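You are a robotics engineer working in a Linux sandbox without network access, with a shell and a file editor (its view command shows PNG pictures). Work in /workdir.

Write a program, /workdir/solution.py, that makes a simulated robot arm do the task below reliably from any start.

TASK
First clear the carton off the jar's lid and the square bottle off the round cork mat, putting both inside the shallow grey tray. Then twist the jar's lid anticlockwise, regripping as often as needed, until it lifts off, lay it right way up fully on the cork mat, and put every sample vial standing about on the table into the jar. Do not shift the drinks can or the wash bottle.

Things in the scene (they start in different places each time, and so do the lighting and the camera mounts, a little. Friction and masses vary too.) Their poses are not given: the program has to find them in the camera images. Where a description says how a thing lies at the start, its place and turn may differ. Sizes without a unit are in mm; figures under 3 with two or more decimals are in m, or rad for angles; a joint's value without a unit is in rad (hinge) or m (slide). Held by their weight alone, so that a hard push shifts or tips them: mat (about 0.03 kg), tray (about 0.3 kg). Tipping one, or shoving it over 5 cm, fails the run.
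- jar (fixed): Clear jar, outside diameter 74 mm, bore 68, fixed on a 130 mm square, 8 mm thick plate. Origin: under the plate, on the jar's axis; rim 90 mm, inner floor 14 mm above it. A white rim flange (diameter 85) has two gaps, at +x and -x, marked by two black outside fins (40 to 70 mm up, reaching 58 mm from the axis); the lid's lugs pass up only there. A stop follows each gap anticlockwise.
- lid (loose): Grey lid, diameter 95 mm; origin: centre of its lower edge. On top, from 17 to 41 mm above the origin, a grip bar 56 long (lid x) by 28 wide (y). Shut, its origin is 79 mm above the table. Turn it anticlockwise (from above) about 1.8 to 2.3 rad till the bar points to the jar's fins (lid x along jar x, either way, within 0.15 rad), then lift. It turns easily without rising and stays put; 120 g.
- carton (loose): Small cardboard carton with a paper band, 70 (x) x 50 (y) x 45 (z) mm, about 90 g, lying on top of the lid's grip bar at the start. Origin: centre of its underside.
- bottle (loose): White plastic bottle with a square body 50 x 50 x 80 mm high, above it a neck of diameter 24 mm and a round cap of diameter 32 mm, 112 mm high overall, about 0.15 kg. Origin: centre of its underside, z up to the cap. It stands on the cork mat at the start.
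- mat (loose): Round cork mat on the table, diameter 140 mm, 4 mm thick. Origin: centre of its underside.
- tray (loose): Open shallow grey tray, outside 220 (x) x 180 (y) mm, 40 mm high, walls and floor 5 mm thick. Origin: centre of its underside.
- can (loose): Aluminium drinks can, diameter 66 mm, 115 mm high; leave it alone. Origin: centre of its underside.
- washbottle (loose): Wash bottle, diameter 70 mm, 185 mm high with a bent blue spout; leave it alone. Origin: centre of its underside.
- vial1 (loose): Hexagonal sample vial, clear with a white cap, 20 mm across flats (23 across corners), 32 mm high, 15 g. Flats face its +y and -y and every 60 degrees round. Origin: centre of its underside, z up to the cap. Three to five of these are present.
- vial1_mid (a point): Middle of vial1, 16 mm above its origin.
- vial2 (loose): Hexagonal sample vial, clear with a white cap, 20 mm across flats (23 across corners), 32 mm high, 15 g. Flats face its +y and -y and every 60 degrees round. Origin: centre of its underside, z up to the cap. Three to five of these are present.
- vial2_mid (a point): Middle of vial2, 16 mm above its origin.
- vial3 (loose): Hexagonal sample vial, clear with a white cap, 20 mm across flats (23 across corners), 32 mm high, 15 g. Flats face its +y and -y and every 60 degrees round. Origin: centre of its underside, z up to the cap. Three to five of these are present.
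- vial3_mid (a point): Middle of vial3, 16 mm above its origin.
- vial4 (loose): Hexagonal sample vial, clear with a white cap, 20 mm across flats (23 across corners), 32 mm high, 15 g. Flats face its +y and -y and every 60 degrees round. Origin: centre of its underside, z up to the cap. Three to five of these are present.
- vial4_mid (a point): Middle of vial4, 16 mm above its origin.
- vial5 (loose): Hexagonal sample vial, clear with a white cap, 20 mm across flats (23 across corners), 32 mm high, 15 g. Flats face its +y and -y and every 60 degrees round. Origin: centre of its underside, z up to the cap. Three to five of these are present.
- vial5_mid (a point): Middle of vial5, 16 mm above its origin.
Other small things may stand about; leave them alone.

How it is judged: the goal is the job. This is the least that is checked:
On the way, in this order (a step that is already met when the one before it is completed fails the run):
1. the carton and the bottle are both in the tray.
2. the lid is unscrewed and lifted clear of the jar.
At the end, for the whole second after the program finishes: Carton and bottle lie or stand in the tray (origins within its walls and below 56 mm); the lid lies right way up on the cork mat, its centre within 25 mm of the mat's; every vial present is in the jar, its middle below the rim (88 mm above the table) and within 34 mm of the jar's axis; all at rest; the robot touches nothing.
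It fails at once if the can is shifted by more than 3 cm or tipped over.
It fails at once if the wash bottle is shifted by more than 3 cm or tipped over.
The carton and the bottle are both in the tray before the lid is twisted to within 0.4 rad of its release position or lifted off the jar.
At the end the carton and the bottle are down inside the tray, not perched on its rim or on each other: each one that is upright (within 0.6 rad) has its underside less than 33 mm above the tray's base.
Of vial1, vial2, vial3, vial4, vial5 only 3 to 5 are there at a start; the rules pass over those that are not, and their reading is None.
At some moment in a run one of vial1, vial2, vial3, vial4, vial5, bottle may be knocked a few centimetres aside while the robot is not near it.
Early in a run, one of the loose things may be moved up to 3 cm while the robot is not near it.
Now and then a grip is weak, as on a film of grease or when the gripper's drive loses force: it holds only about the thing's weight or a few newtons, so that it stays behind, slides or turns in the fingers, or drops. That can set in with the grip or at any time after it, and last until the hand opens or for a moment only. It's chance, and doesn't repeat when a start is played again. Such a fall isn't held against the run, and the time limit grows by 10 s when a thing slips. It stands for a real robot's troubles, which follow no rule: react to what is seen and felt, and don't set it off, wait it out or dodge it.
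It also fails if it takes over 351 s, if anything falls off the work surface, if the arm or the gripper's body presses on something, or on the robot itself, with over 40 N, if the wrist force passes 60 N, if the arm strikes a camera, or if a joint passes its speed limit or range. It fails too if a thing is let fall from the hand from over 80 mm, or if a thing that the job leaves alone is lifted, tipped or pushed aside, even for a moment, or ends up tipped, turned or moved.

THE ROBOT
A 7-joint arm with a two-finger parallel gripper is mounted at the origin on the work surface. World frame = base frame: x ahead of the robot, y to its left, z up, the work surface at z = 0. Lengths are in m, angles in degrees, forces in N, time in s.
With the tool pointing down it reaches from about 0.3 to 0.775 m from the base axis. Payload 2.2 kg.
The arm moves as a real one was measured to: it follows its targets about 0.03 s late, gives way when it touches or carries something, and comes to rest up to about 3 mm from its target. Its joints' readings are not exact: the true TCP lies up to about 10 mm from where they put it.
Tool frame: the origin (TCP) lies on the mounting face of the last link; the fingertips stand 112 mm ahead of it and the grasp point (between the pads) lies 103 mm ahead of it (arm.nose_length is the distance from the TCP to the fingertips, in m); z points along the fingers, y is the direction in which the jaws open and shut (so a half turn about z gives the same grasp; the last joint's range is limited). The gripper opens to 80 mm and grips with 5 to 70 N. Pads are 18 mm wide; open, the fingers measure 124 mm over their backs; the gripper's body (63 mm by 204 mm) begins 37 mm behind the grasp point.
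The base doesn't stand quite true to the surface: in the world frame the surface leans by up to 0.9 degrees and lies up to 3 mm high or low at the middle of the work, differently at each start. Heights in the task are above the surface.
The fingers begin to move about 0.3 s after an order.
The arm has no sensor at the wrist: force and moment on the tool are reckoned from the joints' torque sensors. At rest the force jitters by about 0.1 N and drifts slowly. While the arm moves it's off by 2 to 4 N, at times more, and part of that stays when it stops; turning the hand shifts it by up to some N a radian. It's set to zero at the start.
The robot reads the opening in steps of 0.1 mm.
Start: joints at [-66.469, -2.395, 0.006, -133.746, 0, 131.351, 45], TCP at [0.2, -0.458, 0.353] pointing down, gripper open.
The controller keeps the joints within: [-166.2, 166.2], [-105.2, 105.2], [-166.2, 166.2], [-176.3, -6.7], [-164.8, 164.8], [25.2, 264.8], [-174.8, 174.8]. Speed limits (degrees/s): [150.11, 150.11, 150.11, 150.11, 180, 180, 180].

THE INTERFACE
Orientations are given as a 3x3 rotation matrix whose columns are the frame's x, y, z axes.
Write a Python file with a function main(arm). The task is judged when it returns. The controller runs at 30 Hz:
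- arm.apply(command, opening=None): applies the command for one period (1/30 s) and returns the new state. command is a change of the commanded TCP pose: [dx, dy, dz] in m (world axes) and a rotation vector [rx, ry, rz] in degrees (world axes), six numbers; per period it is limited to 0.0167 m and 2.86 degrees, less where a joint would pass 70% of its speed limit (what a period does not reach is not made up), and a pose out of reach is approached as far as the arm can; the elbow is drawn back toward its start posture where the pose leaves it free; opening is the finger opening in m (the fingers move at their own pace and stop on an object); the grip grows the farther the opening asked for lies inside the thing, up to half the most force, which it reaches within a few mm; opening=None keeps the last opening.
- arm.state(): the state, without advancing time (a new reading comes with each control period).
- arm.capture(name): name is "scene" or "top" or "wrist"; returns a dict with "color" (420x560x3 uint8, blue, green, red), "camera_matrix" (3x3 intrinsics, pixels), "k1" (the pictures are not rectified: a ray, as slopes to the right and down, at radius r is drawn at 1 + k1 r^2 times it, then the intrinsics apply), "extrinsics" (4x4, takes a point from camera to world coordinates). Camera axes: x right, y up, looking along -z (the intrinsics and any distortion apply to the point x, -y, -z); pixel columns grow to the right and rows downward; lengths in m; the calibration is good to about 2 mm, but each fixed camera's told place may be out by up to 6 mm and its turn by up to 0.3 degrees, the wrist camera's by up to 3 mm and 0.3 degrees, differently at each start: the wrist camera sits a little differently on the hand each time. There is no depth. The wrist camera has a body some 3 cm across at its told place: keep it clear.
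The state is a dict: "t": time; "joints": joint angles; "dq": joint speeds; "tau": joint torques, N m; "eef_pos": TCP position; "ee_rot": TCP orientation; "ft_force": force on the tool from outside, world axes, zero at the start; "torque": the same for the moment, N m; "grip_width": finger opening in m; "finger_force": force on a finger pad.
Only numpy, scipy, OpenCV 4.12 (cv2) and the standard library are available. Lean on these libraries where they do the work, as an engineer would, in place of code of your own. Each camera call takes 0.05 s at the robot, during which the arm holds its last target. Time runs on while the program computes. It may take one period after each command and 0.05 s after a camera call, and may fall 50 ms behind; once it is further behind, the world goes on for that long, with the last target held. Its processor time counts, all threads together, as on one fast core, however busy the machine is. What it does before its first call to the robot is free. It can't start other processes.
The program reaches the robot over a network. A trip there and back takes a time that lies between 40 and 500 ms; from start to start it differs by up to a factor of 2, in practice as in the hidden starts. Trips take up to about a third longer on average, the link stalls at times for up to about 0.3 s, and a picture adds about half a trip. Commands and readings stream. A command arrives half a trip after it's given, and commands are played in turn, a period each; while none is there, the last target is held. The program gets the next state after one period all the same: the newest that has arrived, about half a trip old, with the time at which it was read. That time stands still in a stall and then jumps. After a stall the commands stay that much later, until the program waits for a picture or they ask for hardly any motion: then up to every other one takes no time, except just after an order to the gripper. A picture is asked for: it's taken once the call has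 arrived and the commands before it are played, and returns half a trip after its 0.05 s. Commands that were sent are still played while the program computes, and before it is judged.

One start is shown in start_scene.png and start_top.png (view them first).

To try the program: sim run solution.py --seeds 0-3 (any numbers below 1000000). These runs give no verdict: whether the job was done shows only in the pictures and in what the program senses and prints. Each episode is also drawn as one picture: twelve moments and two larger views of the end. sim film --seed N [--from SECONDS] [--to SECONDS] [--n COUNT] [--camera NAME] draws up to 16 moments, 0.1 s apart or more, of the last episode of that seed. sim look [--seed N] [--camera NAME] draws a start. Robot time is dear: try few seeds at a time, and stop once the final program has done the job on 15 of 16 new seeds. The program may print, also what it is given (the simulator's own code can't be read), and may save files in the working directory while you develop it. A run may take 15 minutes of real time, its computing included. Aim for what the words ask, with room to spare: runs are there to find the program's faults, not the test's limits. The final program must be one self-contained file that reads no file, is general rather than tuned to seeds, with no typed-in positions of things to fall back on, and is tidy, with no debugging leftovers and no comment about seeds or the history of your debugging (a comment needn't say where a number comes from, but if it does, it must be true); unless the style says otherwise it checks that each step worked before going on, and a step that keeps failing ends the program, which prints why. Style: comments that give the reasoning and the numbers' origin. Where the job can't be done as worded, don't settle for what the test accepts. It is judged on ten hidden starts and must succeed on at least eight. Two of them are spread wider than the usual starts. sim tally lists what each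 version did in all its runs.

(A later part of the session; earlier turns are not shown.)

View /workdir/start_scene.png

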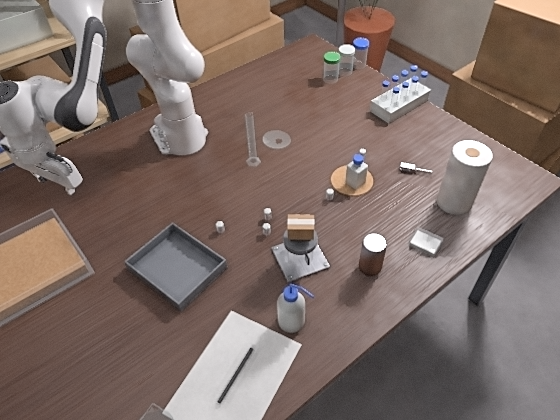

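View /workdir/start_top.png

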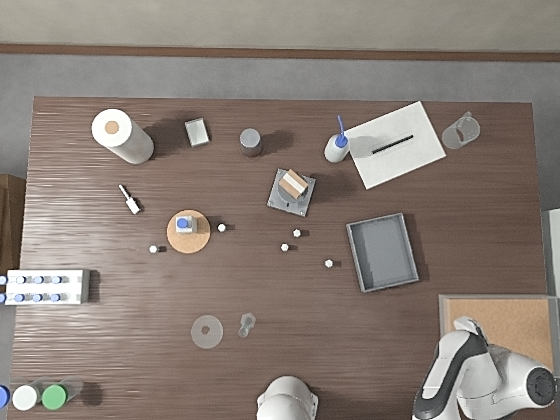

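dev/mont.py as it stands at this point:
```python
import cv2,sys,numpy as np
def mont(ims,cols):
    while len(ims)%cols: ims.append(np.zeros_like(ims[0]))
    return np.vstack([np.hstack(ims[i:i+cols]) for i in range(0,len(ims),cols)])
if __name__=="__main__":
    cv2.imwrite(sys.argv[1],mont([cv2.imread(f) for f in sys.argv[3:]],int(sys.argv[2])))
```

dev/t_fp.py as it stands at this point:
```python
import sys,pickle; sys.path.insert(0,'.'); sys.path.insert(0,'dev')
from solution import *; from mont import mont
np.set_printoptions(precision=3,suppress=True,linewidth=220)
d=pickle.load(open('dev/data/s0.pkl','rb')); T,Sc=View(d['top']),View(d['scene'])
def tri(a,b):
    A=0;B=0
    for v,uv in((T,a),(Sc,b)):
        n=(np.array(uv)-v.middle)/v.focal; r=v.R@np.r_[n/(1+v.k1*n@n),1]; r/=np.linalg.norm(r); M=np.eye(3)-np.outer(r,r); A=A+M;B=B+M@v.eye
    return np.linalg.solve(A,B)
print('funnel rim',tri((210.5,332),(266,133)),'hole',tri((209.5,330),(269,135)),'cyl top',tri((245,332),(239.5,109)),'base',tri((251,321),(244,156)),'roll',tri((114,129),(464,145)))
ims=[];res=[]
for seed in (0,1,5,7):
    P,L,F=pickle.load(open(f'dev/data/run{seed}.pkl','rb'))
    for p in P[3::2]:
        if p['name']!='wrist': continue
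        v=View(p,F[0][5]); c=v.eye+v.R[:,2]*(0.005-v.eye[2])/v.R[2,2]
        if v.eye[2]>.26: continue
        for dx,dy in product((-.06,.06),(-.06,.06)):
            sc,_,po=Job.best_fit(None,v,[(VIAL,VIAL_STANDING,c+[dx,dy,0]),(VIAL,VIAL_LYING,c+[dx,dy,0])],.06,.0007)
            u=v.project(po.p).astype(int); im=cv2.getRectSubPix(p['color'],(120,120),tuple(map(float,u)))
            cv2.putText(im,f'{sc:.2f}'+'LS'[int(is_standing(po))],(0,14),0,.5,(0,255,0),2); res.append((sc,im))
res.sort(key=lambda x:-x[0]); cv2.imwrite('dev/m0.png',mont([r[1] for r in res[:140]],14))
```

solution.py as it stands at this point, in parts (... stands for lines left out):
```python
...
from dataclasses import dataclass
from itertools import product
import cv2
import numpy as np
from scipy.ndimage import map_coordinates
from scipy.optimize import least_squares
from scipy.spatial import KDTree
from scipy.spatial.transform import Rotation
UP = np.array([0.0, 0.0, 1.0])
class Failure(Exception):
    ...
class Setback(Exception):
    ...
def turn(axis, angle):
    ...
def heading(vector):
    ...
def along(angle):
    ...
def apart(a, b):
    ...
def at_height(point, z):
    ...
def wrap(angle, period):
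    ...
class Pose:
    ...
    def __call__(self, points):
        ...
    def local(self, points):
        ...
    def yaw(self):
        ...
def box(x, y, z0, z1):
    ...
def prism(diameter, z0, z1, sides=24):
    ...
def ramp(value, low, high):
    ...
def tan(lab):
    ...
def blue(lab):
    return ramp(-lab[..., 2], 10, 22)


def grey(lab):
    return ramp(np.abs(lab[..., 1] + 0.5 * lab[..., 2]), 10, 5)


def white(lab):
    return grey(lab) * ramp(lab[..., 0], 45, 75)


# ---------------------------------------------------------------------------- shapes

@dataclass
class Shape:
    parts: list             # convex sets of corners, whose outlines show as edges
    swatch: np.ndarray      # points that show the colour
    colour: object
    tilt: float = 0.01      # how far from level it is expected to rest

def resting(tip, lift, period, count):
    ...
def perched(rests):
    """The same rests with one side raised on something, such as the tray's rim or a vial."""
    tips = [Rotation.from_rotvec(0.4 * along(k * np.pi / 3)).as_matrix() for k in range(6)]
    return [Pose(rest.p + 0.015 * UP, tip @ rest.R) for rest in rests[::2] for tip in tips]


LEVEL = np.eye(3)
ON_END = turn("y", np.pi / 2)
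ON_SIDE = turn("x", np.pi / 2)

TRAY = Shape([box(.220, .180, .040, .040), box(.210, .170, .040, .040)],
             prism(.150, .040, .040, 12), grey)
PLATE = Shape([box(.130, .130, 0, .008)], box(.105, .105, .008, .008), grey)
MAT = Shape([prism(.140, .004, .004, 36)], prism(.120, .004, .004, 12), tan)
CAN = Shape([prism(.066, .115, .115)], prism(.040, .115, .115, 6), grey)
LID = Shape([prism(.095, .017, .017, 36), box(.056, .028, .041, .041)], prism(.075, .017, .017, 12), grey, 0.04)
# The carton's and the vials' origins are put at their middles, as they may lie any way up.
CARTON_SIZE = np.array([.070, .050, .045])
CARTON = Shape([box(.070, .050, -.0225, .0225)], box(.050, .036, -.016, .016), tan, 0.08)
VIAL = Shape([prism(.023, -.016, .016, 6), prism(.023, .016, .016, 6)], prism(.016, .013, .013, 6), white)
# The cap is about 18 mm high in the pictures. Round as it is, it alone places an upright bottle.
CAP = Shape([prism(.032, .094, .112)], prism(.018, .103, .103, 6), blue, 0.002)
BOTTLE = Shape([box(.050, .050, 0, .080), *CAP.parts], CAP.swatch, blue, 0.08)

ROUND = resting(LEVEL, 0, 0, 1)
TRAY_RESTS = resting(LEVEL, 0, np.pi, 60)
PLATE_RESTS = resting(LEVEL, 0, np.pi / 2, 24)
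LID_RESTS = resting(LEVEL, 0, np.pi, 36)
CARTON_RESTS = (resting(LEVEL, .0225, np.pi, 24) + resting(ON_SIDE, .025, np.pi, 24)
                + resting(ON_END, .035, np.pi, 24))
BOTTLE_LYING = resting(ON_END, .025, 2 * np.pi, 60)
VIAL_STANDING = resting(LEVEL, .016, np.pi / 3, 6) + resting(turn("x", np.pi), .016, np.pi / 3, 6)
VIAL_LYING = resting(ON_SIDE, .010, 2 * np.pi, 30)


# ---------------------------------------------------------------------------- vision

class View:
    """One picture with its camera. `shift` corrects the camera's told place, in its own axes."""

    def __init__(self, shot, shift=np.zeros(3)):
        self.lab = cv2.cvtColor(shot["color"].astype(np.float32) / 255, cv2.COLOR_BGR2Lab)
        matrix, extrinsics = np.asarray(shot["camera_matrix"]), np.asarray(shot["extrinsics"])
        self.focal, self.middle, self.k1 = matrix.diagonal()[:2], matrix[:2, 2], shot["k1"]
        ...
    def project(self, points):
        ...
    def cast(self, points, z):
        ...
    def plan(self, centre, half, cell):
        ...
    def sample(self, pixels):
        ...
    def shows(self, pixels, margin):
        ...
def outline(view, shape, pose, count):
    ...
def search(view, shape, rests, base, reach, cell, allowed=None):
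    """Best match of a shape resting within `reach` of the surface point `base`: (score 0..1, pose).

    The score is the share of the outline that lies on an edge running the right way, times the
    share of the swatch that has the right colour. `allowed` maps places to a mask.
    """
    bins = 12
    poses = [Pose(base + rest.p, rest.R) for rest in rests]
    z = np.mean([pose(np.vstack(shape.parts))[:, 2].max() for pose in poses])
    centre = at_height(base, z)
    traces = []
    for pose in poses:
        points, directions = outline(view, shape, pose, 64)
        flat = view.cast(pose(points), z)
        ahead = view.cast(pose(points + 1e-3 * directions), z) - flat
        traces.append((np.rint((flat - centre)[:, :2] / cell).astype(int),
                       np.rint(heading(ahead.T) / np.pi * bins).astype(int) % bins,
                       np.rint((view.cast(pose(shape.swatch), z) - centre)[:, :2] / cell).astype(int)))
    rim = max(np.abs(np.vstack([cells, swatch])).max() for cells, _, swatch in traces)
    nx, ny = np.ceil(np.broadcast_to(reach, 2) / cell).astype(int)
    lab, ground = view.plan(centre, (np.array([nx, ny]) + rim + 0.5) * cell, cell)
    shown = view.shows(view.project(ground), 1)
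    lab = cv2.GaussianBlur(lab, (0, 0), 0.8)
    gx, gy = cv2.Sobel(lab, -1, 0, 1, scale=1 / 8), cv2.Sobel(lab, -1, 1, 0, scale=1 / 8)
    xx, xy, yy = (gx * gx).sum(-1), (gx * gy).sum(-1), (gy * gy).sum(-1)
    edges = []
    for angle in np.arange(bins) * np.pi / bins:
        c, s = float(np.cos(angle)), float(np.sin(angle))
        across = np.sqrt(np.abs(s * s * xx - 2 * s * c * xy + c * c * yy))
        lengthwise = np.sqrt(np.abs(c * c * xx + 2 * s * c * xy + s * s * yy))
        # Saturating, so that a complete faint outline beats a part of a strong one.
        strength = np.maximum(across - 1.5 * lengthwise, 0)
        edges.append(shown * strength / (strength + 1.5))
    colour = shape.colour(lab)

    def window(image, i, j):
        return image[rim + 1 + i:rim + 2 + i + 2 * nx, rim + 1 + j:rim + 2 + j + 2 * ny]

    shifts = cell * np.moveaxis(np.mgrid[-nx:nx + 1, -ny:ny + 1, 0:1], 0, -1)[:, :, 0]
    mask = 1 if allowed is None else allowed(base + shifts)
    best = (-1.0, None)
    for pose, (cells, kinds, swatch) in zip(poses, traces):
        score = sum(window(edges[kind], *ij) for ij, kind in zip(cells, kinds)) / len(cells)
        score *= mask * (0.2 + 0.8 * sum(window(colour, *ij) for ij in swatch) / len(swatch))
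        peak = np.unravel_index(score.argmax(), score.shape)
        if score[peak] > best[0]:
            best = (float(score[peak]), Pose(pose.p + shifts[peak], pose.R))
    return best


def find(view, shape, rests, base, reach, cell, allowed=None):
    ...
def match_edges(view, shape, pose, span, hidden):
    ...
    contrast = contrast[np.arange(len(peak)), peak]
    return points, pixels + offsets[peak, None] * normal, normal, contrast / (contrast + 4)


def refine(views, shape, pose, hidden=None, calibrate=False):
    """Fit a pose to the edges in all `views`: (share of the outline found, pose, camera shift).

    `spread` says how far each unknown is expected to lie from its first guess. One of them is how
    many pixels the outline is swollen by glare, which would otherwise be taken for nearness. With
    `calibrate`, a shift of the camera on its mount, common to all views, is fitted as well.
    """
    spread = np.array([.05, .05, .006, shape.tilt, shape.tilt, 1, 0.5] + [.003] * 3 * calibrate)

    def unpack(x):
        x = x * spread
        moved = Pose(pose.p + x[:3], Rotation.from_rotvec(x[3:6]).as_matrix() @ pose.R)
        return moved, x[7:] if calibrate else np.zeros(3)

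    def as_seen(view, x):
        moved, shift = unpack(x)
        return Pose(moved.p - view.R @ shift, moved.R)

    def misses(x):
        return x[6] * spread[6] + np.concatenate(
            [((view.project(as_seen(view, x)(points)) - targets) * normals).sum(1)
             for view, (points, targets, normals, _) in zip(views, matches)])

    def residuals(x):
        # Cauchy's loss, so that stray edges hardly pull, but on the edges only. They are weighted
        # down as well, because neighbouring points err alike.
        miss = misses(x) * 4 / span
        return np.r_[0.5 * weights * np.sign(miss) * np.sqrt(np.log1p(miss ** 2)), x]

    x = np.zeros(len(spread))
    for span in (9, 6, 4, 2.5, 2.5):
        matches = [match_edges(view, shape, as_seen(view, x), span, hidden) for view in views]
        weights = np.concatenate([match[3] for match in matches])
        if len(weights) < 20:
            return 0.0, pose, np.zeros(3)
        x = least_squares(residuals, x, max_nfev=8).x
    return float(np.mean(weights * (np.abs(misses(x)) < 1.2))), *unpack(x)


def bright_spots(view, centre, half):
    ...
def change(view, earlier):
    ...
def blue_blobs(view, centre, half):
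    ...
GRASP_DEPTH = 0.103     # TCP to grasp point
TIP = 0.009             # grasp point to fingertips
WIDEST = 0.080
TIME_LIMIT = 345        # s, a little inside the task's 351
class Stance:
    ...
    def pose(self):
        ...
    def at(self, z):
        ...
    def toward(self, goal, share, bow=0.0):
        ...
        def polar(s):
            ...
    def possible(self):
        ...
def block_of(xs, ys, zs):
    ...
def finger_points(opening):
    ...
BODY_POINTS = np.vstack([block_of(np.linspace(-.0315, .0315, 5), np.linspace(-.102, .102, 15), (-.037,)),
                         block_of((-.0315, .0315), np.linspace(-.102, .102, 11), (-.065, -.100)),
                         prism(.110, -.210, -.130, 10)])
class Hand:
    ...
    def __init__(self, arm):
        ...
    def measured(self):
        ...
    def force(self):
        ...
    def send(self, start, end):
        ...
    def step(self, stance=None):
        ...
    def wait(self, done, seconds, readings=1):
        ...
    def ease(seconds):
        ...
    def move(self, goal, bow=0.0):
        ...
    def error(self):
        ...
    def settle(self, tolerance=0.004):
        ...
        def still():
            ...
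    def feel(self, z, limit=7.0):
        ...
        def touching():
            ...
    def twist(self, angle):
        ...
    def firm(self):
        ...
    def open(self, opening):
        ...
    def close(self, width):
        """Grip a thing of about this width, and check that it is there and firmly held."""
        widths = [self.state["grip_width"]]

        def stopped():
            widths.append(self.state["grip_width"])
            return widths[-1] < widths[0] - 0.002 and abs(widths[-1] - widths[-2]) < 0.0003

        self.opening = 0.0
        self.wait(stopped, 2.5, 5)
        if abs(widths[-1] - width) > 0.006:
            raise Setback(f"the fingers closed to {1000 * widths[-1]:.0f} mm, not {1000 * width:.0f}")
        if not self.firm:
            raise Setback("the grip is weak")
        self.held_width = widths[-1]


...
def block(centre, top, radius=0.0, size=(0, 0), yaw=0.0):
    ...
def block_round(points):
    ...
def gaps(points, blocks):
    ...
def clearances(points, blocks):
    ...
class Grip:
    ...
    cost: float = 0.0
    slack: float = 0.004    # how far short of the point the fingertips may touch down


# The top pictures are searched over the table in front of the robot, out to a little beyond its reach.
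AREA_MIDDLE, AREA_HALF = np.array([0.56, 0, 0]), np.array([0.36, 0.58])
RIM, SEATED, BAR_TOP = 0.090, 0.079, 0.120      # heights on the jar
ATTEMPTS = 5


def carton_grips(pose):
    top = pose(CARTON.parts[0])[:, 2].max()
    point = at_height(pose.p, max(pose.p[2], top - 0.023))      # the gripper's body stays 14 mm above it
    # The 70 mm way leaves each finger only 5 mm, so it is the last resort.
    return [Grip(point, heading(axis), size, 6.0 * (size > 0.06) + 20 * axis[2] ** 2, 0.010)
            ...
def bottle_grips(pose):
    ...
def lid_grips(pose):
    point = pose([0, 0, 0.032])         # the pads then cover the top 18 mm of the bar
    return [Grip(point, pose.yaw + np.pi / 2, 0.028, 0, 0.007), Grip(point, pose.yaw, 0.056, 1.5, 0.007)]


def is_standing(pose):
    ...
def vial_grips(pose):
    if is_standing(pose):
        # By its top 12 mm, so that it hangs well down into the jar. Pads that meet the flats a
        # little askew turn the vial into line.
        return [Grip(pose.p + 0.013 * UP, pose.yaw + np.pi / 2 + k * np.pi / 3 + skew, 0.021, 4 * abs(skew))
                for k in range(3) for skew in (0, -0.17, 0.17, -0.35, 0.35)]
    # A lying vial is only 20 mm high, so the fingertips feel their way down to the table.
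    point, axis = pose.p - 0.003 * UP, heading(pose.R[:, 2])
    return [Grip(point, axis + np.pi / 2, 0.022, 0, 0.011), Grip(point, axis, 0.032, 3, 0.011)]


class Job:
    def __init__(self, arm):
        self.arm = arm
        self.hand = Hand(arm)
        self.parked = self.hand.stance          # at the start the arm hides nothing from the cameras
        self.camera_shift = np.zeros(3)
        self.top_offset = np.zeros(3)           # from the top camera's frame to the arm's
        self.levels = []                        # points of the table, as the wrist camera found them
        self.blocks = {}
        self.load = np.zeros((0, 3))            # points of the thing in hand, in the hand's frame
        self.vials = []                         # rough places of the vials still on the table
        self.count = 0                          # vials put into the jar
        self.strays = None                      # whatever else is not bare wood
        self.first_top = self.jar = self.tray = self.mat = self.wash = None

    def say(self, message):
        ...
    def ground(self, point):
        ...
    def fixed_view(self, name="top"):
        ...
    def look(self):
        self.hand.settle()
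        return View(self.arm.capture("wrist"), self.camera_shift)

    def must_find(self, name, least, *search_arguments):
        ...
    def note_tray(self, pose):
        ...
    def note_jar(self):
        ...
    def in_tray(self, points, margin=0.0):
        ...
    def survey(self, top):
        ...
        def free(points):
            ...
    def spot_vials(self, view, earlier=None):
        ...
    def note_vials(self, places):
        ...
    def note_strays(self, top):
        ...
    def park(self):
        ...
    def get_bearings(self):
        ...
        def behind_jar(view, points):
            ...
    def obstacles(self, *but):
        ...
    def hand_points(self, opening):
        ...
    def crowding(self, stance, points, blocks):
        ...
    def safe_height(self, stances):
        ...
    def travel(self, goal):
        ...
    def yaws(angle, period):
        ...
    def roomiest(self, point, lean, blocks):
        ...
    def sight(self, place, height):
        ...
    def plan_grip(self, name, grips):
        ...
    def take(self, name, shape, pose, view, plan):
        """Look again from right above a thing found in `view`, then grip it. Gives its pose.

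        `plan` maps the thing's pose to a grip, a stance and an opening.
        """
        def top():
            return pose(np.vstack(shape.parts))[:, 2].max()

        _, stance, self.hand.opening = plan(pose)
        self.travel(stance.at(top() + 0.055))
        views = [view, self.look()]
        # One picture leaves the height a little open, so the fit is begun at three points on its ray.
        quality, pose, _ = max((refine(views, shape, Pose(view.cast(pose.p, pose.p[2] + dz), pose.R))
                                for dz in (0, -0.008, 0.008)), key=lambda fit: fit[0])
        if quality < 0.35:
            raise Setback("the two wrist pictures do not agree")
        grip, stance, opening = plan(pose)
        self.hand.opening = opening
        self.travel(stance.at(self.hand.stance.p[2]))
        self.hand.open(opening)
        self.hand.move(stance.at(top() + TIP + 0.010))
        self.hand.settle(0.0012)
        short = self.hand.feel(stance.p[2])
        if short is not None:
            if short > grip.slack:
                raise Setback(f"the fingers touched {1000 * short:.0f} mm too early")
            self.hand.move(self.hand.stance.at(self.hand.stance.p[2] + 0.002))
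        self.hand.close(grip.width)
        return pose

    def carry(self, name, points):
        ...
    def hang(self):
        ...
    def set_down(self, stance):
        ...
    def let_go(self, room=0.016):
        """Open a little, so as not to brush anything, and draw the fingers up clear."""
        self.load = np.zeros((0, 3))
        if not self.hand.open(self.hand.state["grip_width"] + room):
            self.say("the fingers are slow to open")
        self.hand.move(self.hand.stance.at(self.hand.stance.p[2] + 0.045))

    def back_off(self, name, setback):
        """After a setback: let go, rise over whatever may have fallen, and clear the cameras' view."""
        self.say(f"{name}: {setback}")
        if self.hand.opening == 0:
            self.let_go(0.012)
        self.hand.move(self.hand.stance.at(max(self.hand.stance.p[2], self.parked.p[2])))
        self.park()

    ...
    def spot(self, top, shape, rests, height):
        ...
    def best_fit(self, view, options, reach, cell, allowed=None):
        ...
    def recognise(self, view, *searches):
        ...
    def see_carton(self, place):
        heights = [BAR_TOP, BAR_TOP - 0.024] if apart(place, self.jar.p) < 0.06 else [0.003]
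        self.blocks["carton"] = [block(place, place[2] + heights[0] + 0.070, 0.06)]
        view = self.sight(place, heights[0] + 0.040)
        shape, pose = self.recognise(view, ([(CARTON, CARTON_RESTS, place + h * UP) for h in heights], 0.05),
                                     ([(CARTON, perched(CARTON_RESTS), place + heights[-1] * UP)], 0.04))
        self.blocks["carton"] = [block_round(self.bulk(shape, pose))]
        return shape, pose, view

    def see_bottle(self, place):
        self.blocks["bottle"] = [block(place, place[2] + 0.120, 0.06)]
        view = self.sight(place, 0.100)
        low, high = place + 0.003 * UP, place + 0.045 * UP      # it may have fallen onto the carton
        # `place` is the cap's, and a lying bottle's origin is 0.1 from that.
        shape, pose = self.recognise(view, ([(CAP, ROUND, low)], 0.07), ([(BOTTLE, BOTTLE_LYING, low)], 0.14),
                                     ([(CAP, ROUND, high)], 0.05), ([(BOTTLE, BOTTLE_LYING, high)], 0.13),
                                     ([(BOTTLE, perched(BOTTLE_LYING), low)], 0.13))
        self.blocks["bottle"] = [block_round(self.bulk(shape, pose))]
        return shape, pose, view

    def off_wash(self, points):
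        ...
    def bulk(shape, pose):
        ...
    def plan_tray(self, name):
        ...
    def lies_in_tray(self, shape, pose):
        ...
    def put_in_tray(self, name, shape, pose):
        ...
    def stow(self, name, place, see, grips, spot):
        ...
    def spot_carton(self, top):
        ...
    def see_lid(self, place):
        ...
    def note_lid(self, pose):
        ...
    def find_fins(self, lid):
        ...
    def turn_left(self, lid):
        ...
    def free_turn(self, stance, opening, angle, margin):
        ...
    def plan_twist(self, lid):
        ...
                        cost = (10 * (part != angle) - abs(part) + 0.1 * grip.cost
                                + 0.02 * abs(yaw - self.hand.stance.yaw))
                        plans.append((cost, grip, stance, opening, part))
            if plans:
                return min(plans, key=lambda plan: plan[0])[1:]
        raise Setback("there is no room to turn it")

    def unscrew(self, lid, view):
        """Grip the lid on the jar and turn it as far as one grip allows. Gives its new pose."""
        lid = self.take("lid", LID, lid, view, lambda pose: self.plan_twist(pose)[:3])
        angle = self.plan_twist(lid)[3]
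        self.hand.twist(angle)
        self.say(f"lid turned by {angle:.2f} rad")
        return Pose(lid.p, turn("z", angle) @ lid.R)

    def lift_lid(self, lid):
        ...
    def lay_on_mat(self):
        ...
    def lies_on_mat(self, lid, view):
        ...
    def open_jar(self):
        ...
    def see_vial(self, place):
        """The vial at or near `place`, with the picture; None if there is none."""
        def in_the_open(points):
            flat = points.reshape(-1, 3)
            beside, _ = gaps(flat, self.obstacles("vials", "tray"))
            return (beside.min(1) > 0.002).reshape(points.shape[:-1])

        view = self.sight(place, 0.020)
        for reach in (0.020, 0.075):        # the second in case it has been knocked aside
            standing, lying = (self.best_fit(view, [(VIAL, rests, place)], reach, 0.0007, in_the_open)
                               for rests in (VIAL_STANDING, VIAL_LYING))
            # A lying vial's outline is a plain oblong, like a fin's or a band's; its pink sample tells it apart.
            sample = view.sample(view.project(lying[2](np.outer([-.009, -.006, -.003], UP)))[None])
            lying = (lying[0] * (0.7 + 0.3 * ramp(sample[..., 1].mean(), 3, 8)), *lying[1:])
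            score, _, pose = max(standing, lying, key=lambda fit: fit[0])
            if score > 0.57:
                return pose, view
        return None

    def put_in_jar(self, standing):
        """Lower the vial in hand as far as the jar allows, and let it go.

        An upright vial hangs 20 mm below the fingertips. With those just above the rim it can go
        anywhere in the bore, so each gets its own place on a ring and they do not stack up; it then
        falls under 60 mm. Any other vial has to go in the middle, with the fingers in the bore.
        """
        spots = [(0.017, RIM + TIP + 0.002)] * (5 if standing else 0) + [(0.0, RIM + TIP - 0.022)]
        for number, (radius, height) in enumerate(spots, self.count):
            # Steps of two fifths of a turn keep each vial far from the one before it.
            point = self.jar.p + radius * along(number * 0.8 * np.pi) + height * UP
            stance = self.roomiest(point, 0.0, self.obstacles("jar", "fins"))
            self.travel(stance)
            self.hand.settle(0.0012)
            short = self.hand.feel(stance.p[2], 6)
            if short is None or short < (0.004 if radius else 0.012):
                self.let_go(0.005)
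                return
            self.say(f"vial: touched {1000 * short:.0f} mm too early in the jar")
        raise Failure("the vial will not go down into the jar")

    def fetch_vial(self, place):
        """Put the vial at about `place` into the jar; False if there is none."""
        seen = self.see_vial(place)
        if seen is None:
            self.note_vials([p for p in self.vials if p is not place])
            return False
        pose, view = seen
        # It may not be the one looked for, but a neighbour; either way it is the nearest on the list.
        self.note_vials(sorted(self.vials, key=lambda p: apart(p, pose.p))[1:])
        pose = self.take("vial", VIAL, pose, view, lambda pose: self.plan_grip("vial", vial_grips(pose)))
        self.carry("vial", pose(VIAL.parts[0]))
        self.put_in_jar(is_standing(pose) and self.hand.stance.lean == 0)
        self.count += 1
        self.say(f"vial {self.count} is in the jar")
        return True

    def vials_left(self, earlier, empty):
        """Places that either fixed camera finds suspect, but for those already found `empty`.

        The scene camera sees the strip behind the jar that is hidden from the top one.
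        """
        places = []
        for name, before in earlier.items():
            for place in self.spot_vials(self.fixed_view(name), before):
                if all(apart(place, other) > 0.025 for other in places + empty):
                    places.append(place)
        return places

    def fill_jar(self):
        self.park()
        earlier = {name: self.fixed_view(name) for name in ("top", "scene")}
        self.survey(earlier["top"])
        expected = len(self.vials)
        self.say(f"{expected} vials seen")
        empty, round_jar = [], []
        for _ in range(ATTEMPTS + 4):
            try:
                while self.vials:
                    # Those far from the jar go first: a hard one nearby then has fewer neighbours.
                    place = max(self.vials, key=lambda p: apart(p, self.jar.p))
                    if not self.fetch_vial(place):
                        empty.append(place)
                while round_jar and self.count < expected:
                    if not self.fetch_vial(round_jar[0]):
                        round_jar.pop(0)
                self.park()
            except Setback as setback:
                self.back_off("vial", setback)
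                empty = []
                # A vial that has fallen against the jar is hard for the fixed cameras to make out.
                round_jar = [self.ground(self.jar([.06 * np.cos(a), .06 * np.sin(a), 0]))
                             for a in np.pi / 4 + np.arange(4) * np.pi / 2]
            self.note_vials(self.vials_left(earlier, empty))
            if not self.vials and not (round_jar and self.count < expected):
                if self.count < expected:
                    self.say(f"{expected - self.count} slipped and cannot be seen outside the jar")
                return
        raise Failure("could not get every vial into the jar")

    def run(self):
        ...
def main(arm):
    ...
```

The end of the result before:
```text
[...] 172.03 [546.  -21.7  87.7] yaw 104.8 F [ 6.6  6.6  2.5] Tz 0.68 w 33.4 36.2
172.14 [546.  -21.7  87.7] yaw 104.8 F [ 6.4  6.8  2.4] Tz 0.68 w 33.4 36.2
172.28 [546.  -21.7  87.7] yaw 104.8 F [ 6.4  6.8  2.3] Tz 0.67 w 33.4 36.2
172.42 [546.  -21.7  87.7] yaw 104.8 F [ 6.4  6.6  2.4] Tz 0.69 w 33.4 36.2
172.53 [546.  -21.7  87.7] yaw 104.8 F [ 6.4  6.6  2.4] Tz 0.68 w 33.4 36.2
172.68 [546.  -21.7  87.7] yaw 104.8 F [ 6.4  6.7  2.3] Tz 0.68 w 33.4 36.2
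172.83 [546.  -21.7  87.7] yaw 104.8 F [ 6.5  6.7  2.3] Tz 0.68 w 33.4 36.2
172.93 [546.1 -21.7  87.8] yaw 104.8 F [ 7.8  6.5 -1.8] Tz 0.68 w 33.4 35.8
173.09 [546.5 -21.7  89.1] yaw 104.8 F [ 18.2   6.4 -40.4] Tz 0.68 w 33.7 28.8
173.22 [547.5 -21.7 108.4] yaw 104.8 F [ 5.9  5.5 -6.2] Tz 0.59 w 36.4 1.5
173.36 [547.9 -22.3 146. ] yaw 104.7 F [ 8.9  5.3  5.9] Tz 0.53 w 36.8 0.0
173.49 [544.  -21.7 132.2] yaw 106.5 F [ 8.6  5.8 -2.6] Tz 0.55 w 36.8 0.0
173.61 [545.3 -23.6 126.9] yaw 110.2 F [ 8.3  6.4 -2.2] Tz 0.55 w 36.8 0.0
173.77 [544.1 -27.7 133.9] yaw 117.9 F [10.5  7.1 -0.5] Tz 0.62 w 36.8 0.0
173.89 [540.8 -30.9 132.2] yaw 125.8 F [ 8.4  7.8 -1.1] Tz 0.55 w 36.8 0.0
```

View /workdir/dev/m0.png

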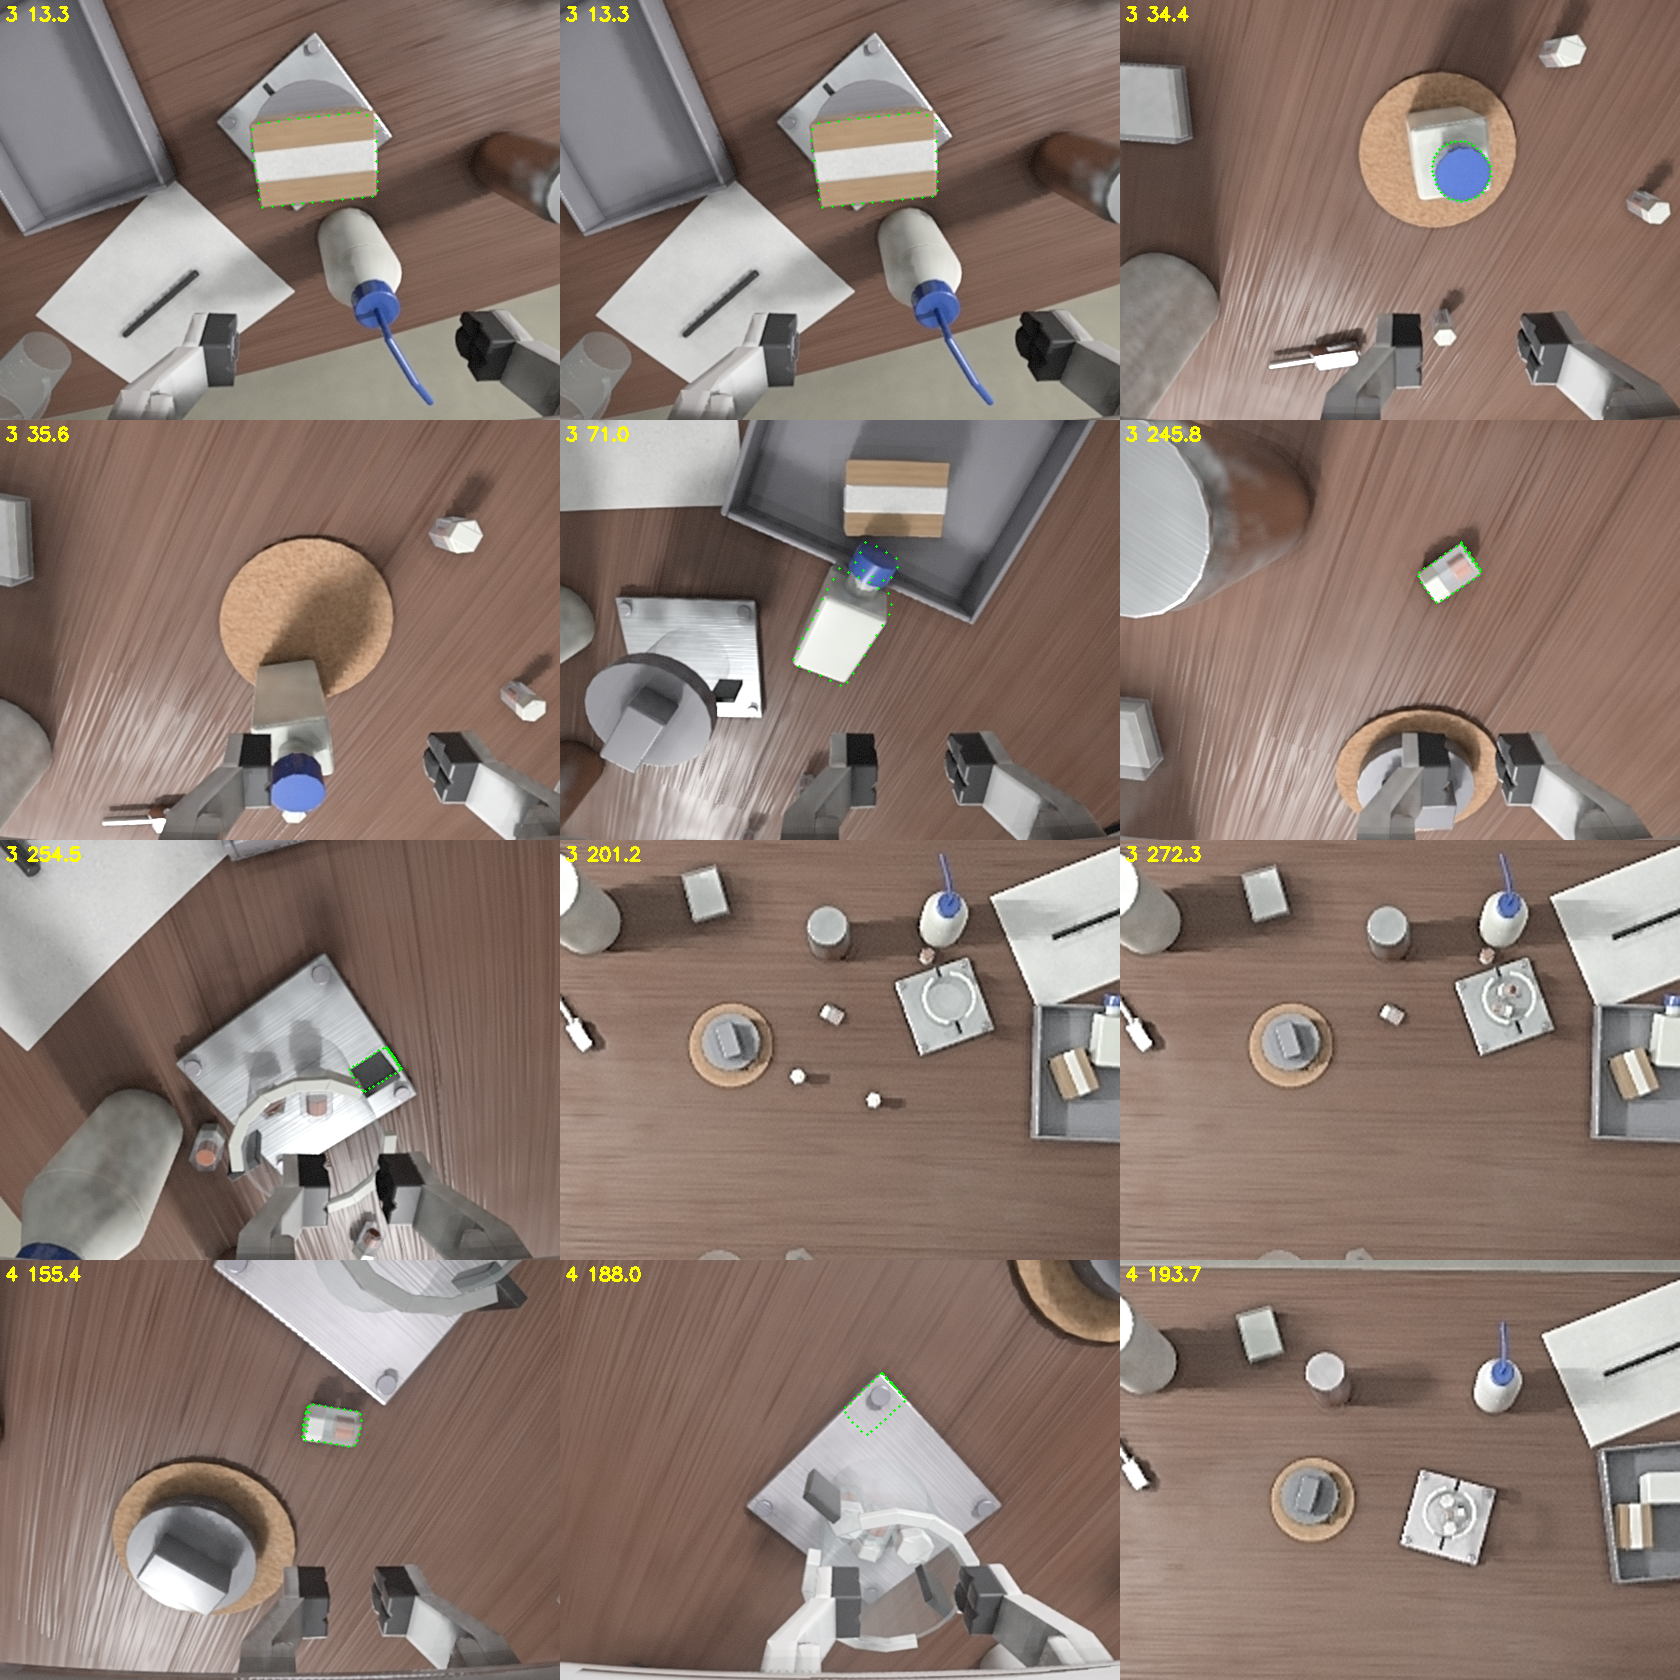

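```bash
cd /workdir; cat > dev/ed.py <<'E'
s=open('/workdir/solution.py').read()
def rep(a,b,n=1):
    global s
    assert s.count(a)==n,(a,s.count(a))
    s=s.replace(a,b)
def between(a,b,new):
    global s
    i=s.index(a); j=s.index(b,i); s=s[:i]+new+s[j:]
def save(): open('/workdir/solution.py','w').write(s)
E
python3 - <<'E'
import sys; sys.path.insert(0,'dev')
from ed import *
rep('''def white(lab):
    return grey(lab) * ramp(lab[..., 0], 45, 75)
''','''def white(lab):
    return grey(lab) * ramp(lab[..., 0], 40, 65)


def pink(lab):
    """The sample in a vial has a of 10 to 13. So has the wood, but this is to tell it from grey things."""
    return ramp(lab[..., 1], 3, 7)
''')
rep('''    swatch: np.ndarray      # points that show the colour
    colour: object
''','''    swatches: list          # (colour, points that show it)
''')
between("TRAY = Shape(","ROUND = resting",'''TRAY = Shape([box(.220, .180, .040, .040), box(.210, .170, .040, .040)], [(grey, prism(.150, .040, .040, 12))])
PLATE = Shape([box(.130, .130, 0, .008)], [(grey, box(.105, .105, .008, .008))])
MAT = Shape([prism(.140, .004, .004, 36)], [(tan, prism(.120, .004, .004, 12))])
CAN = Shape([prism(.066, .115, .115)], [(grey, prism(.040, .115, .115, 6))])
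LID = Shape([prism(.095, .017, .017, 36), box(.056, .028, .041, .041)], [(grey, prism(.075, .017, .017, 12))], 0.04)
# The cap is 18 mm high in the pictures. Round as it is, it alone places an upright bottle.
CAP = Shape([prism(.032, .094, .112)], [(blue, prism(.018, .103, .103, 6))], 0.002)
BOTTLE = Shape([box(.050, .050, 0, .080), *CAP.parts], CAP.swatches, 0.08)
# The carton's and the vials' origins are put at their middles, as they may lie any way up.
CARTON_SIZE = np.array([.070, .050, .045])
CARTON = Shape([box(.070, .050, -.0225, .0225)], [(tan, box(.050, .036, -.016, .016))], 0.08)
VIAL_BODY = prism(.023, -.016, .016, 6)
VIAL = Shape([VIAL_BODY, prism(.023, .016, .016, 6)], [(white, prism(.012, .016, .016, 6))])
# A fallen vial shows its sample, 2 to 11 mm below the middle in the pictures. Without that, a
# lying one's outline is a plain oblong like a fin's or the carton's band's.
SAMPLE = (pink, prism(.004, -.009, -.005, 3))
LYING_VIAL = Shape([VIAL_BODY], [(grey, prism(.008, .012, .012, 4)), SAMPLE])
UPTURNED_VIAL = Shape([VIAL_BODY], [(grey, prism(.018, .010, .010, 6)), SAMPLE])

''')
between("CARTON_RESTS = (","BOTTLE_LYING",'''CARTON_FACES = [resting(tip, lift, np.pi, 24) for tip, lift in ((LEVEL, .0225), (ON_SIDE, .025), (ON_END, .035))]
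CARTON_RESTS = sum(CARTON_FACES, [])
''')
between("VIAL_STANDING =","\n\n# ---------------------------------------------------------------------------- vision",'''VIAL_WAYS = [(VIAL, resting(LEVEL, .016, np.pi / 3, 6)), (LYING_VIAL, resting(ON_SIDE, .010, 2 * np.pi, 36)),
             (UPTURNED_VIAL, resting(turn("x", np.pi), .016, np.pi / 3, 6))]
''')
rep('''    share of the swatch that has the right colour.''','''    share of each swatch that has the right colour.''')
between("    traces = []\n","    nx, ny = np.ceil(np.broadcast_to(reach",'''
    def cells_of(points):
        return np.rint((view.cast(points, z) - centre)[:, :2] / cell).astype(int)

    traces = []
    for pose in poses:
        points, directions = outline(view, shape, pose, 64)
        ahead = view.cast(pose(points + 1e-3 * directions), z) - view.cast(pose(points), z)
        traces.append((cells_of(pose(points)), np.rint(heading(ahead.T) / np.pi * bins).astype(int) % bins,
                       [cells_of(pose(swatch)) for _, swatch in shape.swatches]))
    rim = max(np.abs(np.vstack([cells, *swatches])).max() for cells, _, swatches in traces)
''')
rep("    colour = shape.colour(lab)\n","    colours = [colour(lab) for colour, _ in shape.swatches]\n")
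between("    for pose, (cells, kinds, swatch) in","        peak = np.unravel",'''    for pose, (cells, kinds, swatches) in zip(poses, traces):
        score = mask * sum(window(edges[kind], *ij) for ij, kind in zip(cells, kinds)) / len(cells)
        for colour, swatch in zip(colours, swatches):
            score *= 0.2 + 0.8 * sum(window(colour, *ij) for ij in swatch) / len(swatch)
''')
rep("(share of the outline found, pose, camera shift).","(quality, pose, camera shift).")
rep("    `spread` says how far","    The quality is the share of the outline found in the worst view, so that a thing which has\n    moved between two pictures does not pass.\n\n    `spread` says how far")
rep("        if len(weights) < 20:\n","        if min(len(match[3]) for match in matches) < 15:\n")
rep("    return float(np.mean(weights * (np.abs(misses(x)) < 1.2))), *unpack(x)",
"""    found = np.split(weights * (np.abs(misses(x)) < 1.2), np.cumsum([len(match[3]) for match in matches])[:-1])
    return float(min(map(np.mean, found))), *unpack(x)""")
rep("if quality < 0.35:","if quality < 0.3:")
rep("if abs(widths[-1] - width) > 0.006:","if abs(widths[-1] - width) > 0.008:")
rep('''view, ([(CARTON, CARTON_RESTS, place + h * UP) for h in heights], 0.05),
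                                     ([(CARTON, perched(CARTON_RESTS), place + heights[-1] * UP)], 0.04))''','''
            view, ([(CARTON, rests, place + h * UP) for rests in CARTON_FACES for h in heights], 0.05),
            ([(CARTON, perched(CARTON_RESTS), place + heights[-1] * UP)], 0.04))''')

# lid: touch its top
rep('''    point = pose([0, 0, 0.032])         # the pads then cover the top 18 mm of the bar
    return [Grip(point, pose.yaw + np.pi / 2, 0.028, 0, 0.007), Grip(point, pose.yaw, 0.056, 1.5, 0.007)]''',
'''    # The fingertips are sent 6 mm past the lid's top, so that they stop on it with the pads wholly on the bar.
    point = pose([0, 0, 0.017 + TIP - 0.006])
    return [Grip(point, pose.yaw + np.pi / 2, 0.028, 0, 0.014), Grip(point, pose.yaw, 0.056, 1.5, 0.014)]''')
rep("self.hand.move(self.hand.stance.at(self.hand.stance.p[2] + 0.002))","self.hand.move(self.hand.stance.at(self.hand.stance.p[2] + BACK_OFF))")
rep("ATTEMPTS = 5\n","BACK_OFF = 0.002        # how far the fingertips rise again after touching down\nATTEMPTS = 5\n")
rep('''        angle = self.plan_twist(lid)[3]
''','''        if self.height_error is None:
            lid = self.learn_heights(lid)
        angle = self.plan_twist(lid)[3]
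''')
rep('''    def unscrew(self''','''    def learn_heights(self, lid):
        """Correct all heights by where the fingertips have just met the shut lid's top.

        No picture can show the camera's error along the fingers, and the vials need it within a few mm.
        """
        felt = self.hand.stance.p[2] - BACK_OFF - TIP - 0.017
        self.height_error = felt - lid.p[2]
        self.levels = [level + self.height_error * UP for level in self.levels]
        self.top_offset = self.top_offset + self.height_error * UP
        self.mat = Pose(self.mat.p + self.height_error * UP, self.mat.R)
        self.jar = Pose(at_height(self.jar.p, felt - SEATED), self.jar.R)
        self.blocks["jar"] = [block(self.jar.p, self.jar.p[2] + RIM, 0.0425)]
        return Pose(at_height(lid.p, felt), lid.R)

    def unscrew(self''')
rep('''        return View(self.arm.capture("wrist"), self.camera_shift)
''','''        view = View(self.arm.capture("wrist"), self.camera_shift)
        view.eye += (self.height_error or 0.0) * UP
        return view
''')
rep("        self.top_offset = np.zeros(3) ","        self.height_error = None                # of the wrist camera, once it has been felt\n        self.top_offset = np.zeros(3) ")

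between("        if not self.hand.open(self.hand.state[\"grip_width\"] + room):","    def back_off",'''        if not self.hand.open(self.hand.state["grip_width"] + room):
            # They have met something, such as the jar's wall, and would wedge if they kept pressing.
            self.hand.opening = self.hand.state["grip_width"] - 0.0005
            self.hand.wait(lambda: False, 0.8)
        self.hand.move(self.hand.stance.at(self.hand.stance.p[2] + 0.045))

''')
rep("Grip(point, axis, 0.032, 3, 0.011)]","Grip(point, axis, 0.032, 5, 0.011)]")
rep("    point, axis = pose.p - 0.003 * UP","    # End to end it is too wide for the jar and has to be set down again, so that is the last resort.\n    point, axis = pose.p - 0.003 * UP")
between("            standing, lying = (self.best_fit","    def put_in_jar",'''            score, shape, pose = self.best_fit(view, [(*way, place) for way in VIAL_WAYS], reach, 0.0007, in_the_open)
            if score > 0.52:
                return shape, pose, view
        return None

    def lay_aside(self):
        """Set the vial in hand down where there is most room to grip it anew."""
        places = np.array([self.ground(radius * along(bearing))
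                           for radius in (0.45, 0.50, 0.55) for bearing in np.linspace(-0.7, 0.7, 15)])
        place = places[gaps(places, self.obstacles())[0].min(1).argmax()]
        stance = self.roomiest(place + self.hang() * UP, self.hand.stance.lean, self.obstacles())
        if not self.set_down(stance):
            raise Failure("found no free place to regrip a vial")
        self.let_go()
        self.note_vials(self.vials + [place])

''')
rep("at or near `place`, with the picture; None if there is none.","at or near `place`: (shape, pose, picture), or None if there is none.")
rep("        pose, view = seen\n","        shape, pose, view = seen\n")
between('        pose = self.take("vial", VIAL','    def vials_left','''        pose = self.take("vial", shape, pose, view, lambda pose: self.plan_grip("vial", vial_grips(pose)))
        self.carry("vial", pose(VIAL_BODY))
        if self.hand.held_width > 0.027:
            self.lay_aside()
        else:
            self.put_in_jar(is_standing(pose) and self.hand.stance.lean == 0)
            self.count += 1
            self.say(f"vial {self.count} is in the jar")
        return True

''')
rep("(0.0, RIM + TIP - 0.022)","(0.0, RIM + TIP - 0.017)")
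rep("if short is None or short < (0.004 if radius else 0.012):","if short is None or short < 0.006:")
rep("""                while round_jar and self.count < expected:""","""                while round_jar and not self.vials and self.count < expected:""")
save()
E
cat > dev/t_fp.py <<'E'
import sys,pickle; sys.path.insert(0,'.'); sys.path.insert(0,'dev')
import solution as S
from solution import *; from mont import mont
ims=[];res=[]
for seed,t0 in ((1,155),(3,240),(4,150),(7,90)):
    P,L,F=pickle.load(open(f'dev/data/run{seed}.pkl','rb'))
    for p in P:
        if p['name']!='wrist' or p['t']<t0: continue
        v=View(p,F[0][5]); c=v.eye+v.R[:,2]*(0.005-v.eye[2])/v.R[2,2]
        if v.eye[2]>.26 or v.eye[2]<.19: continue
        for dx,dy in product((-.05,.05),(-.05,.05)):
            sc,sh,po=Job.best_fit(None,v,[(*w,c+[dx,dy,0]) for w in VIAL_WAYS],.055,.0007)
            u=v.project(po.p).astype(int); im=cv2.getRectSubPix(p['color'],(120,120),tuple(map(float,u)))
            cv2.putText(im,f'{sc:.2f}'+('S' if sh is VIAL else 'L' if sh is LYING_VIAL else 'U'),(0,14),0,.5,(0,255,0),2); res.append((sc,im))
res.sort(key=lambda x:-x[0]); cv2.imwrite('dev/m0.png',mont([r[1] for r in res[:84]],14))
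E
python3 dev/t_fp.py
```

View /workdir/dev/m0.png

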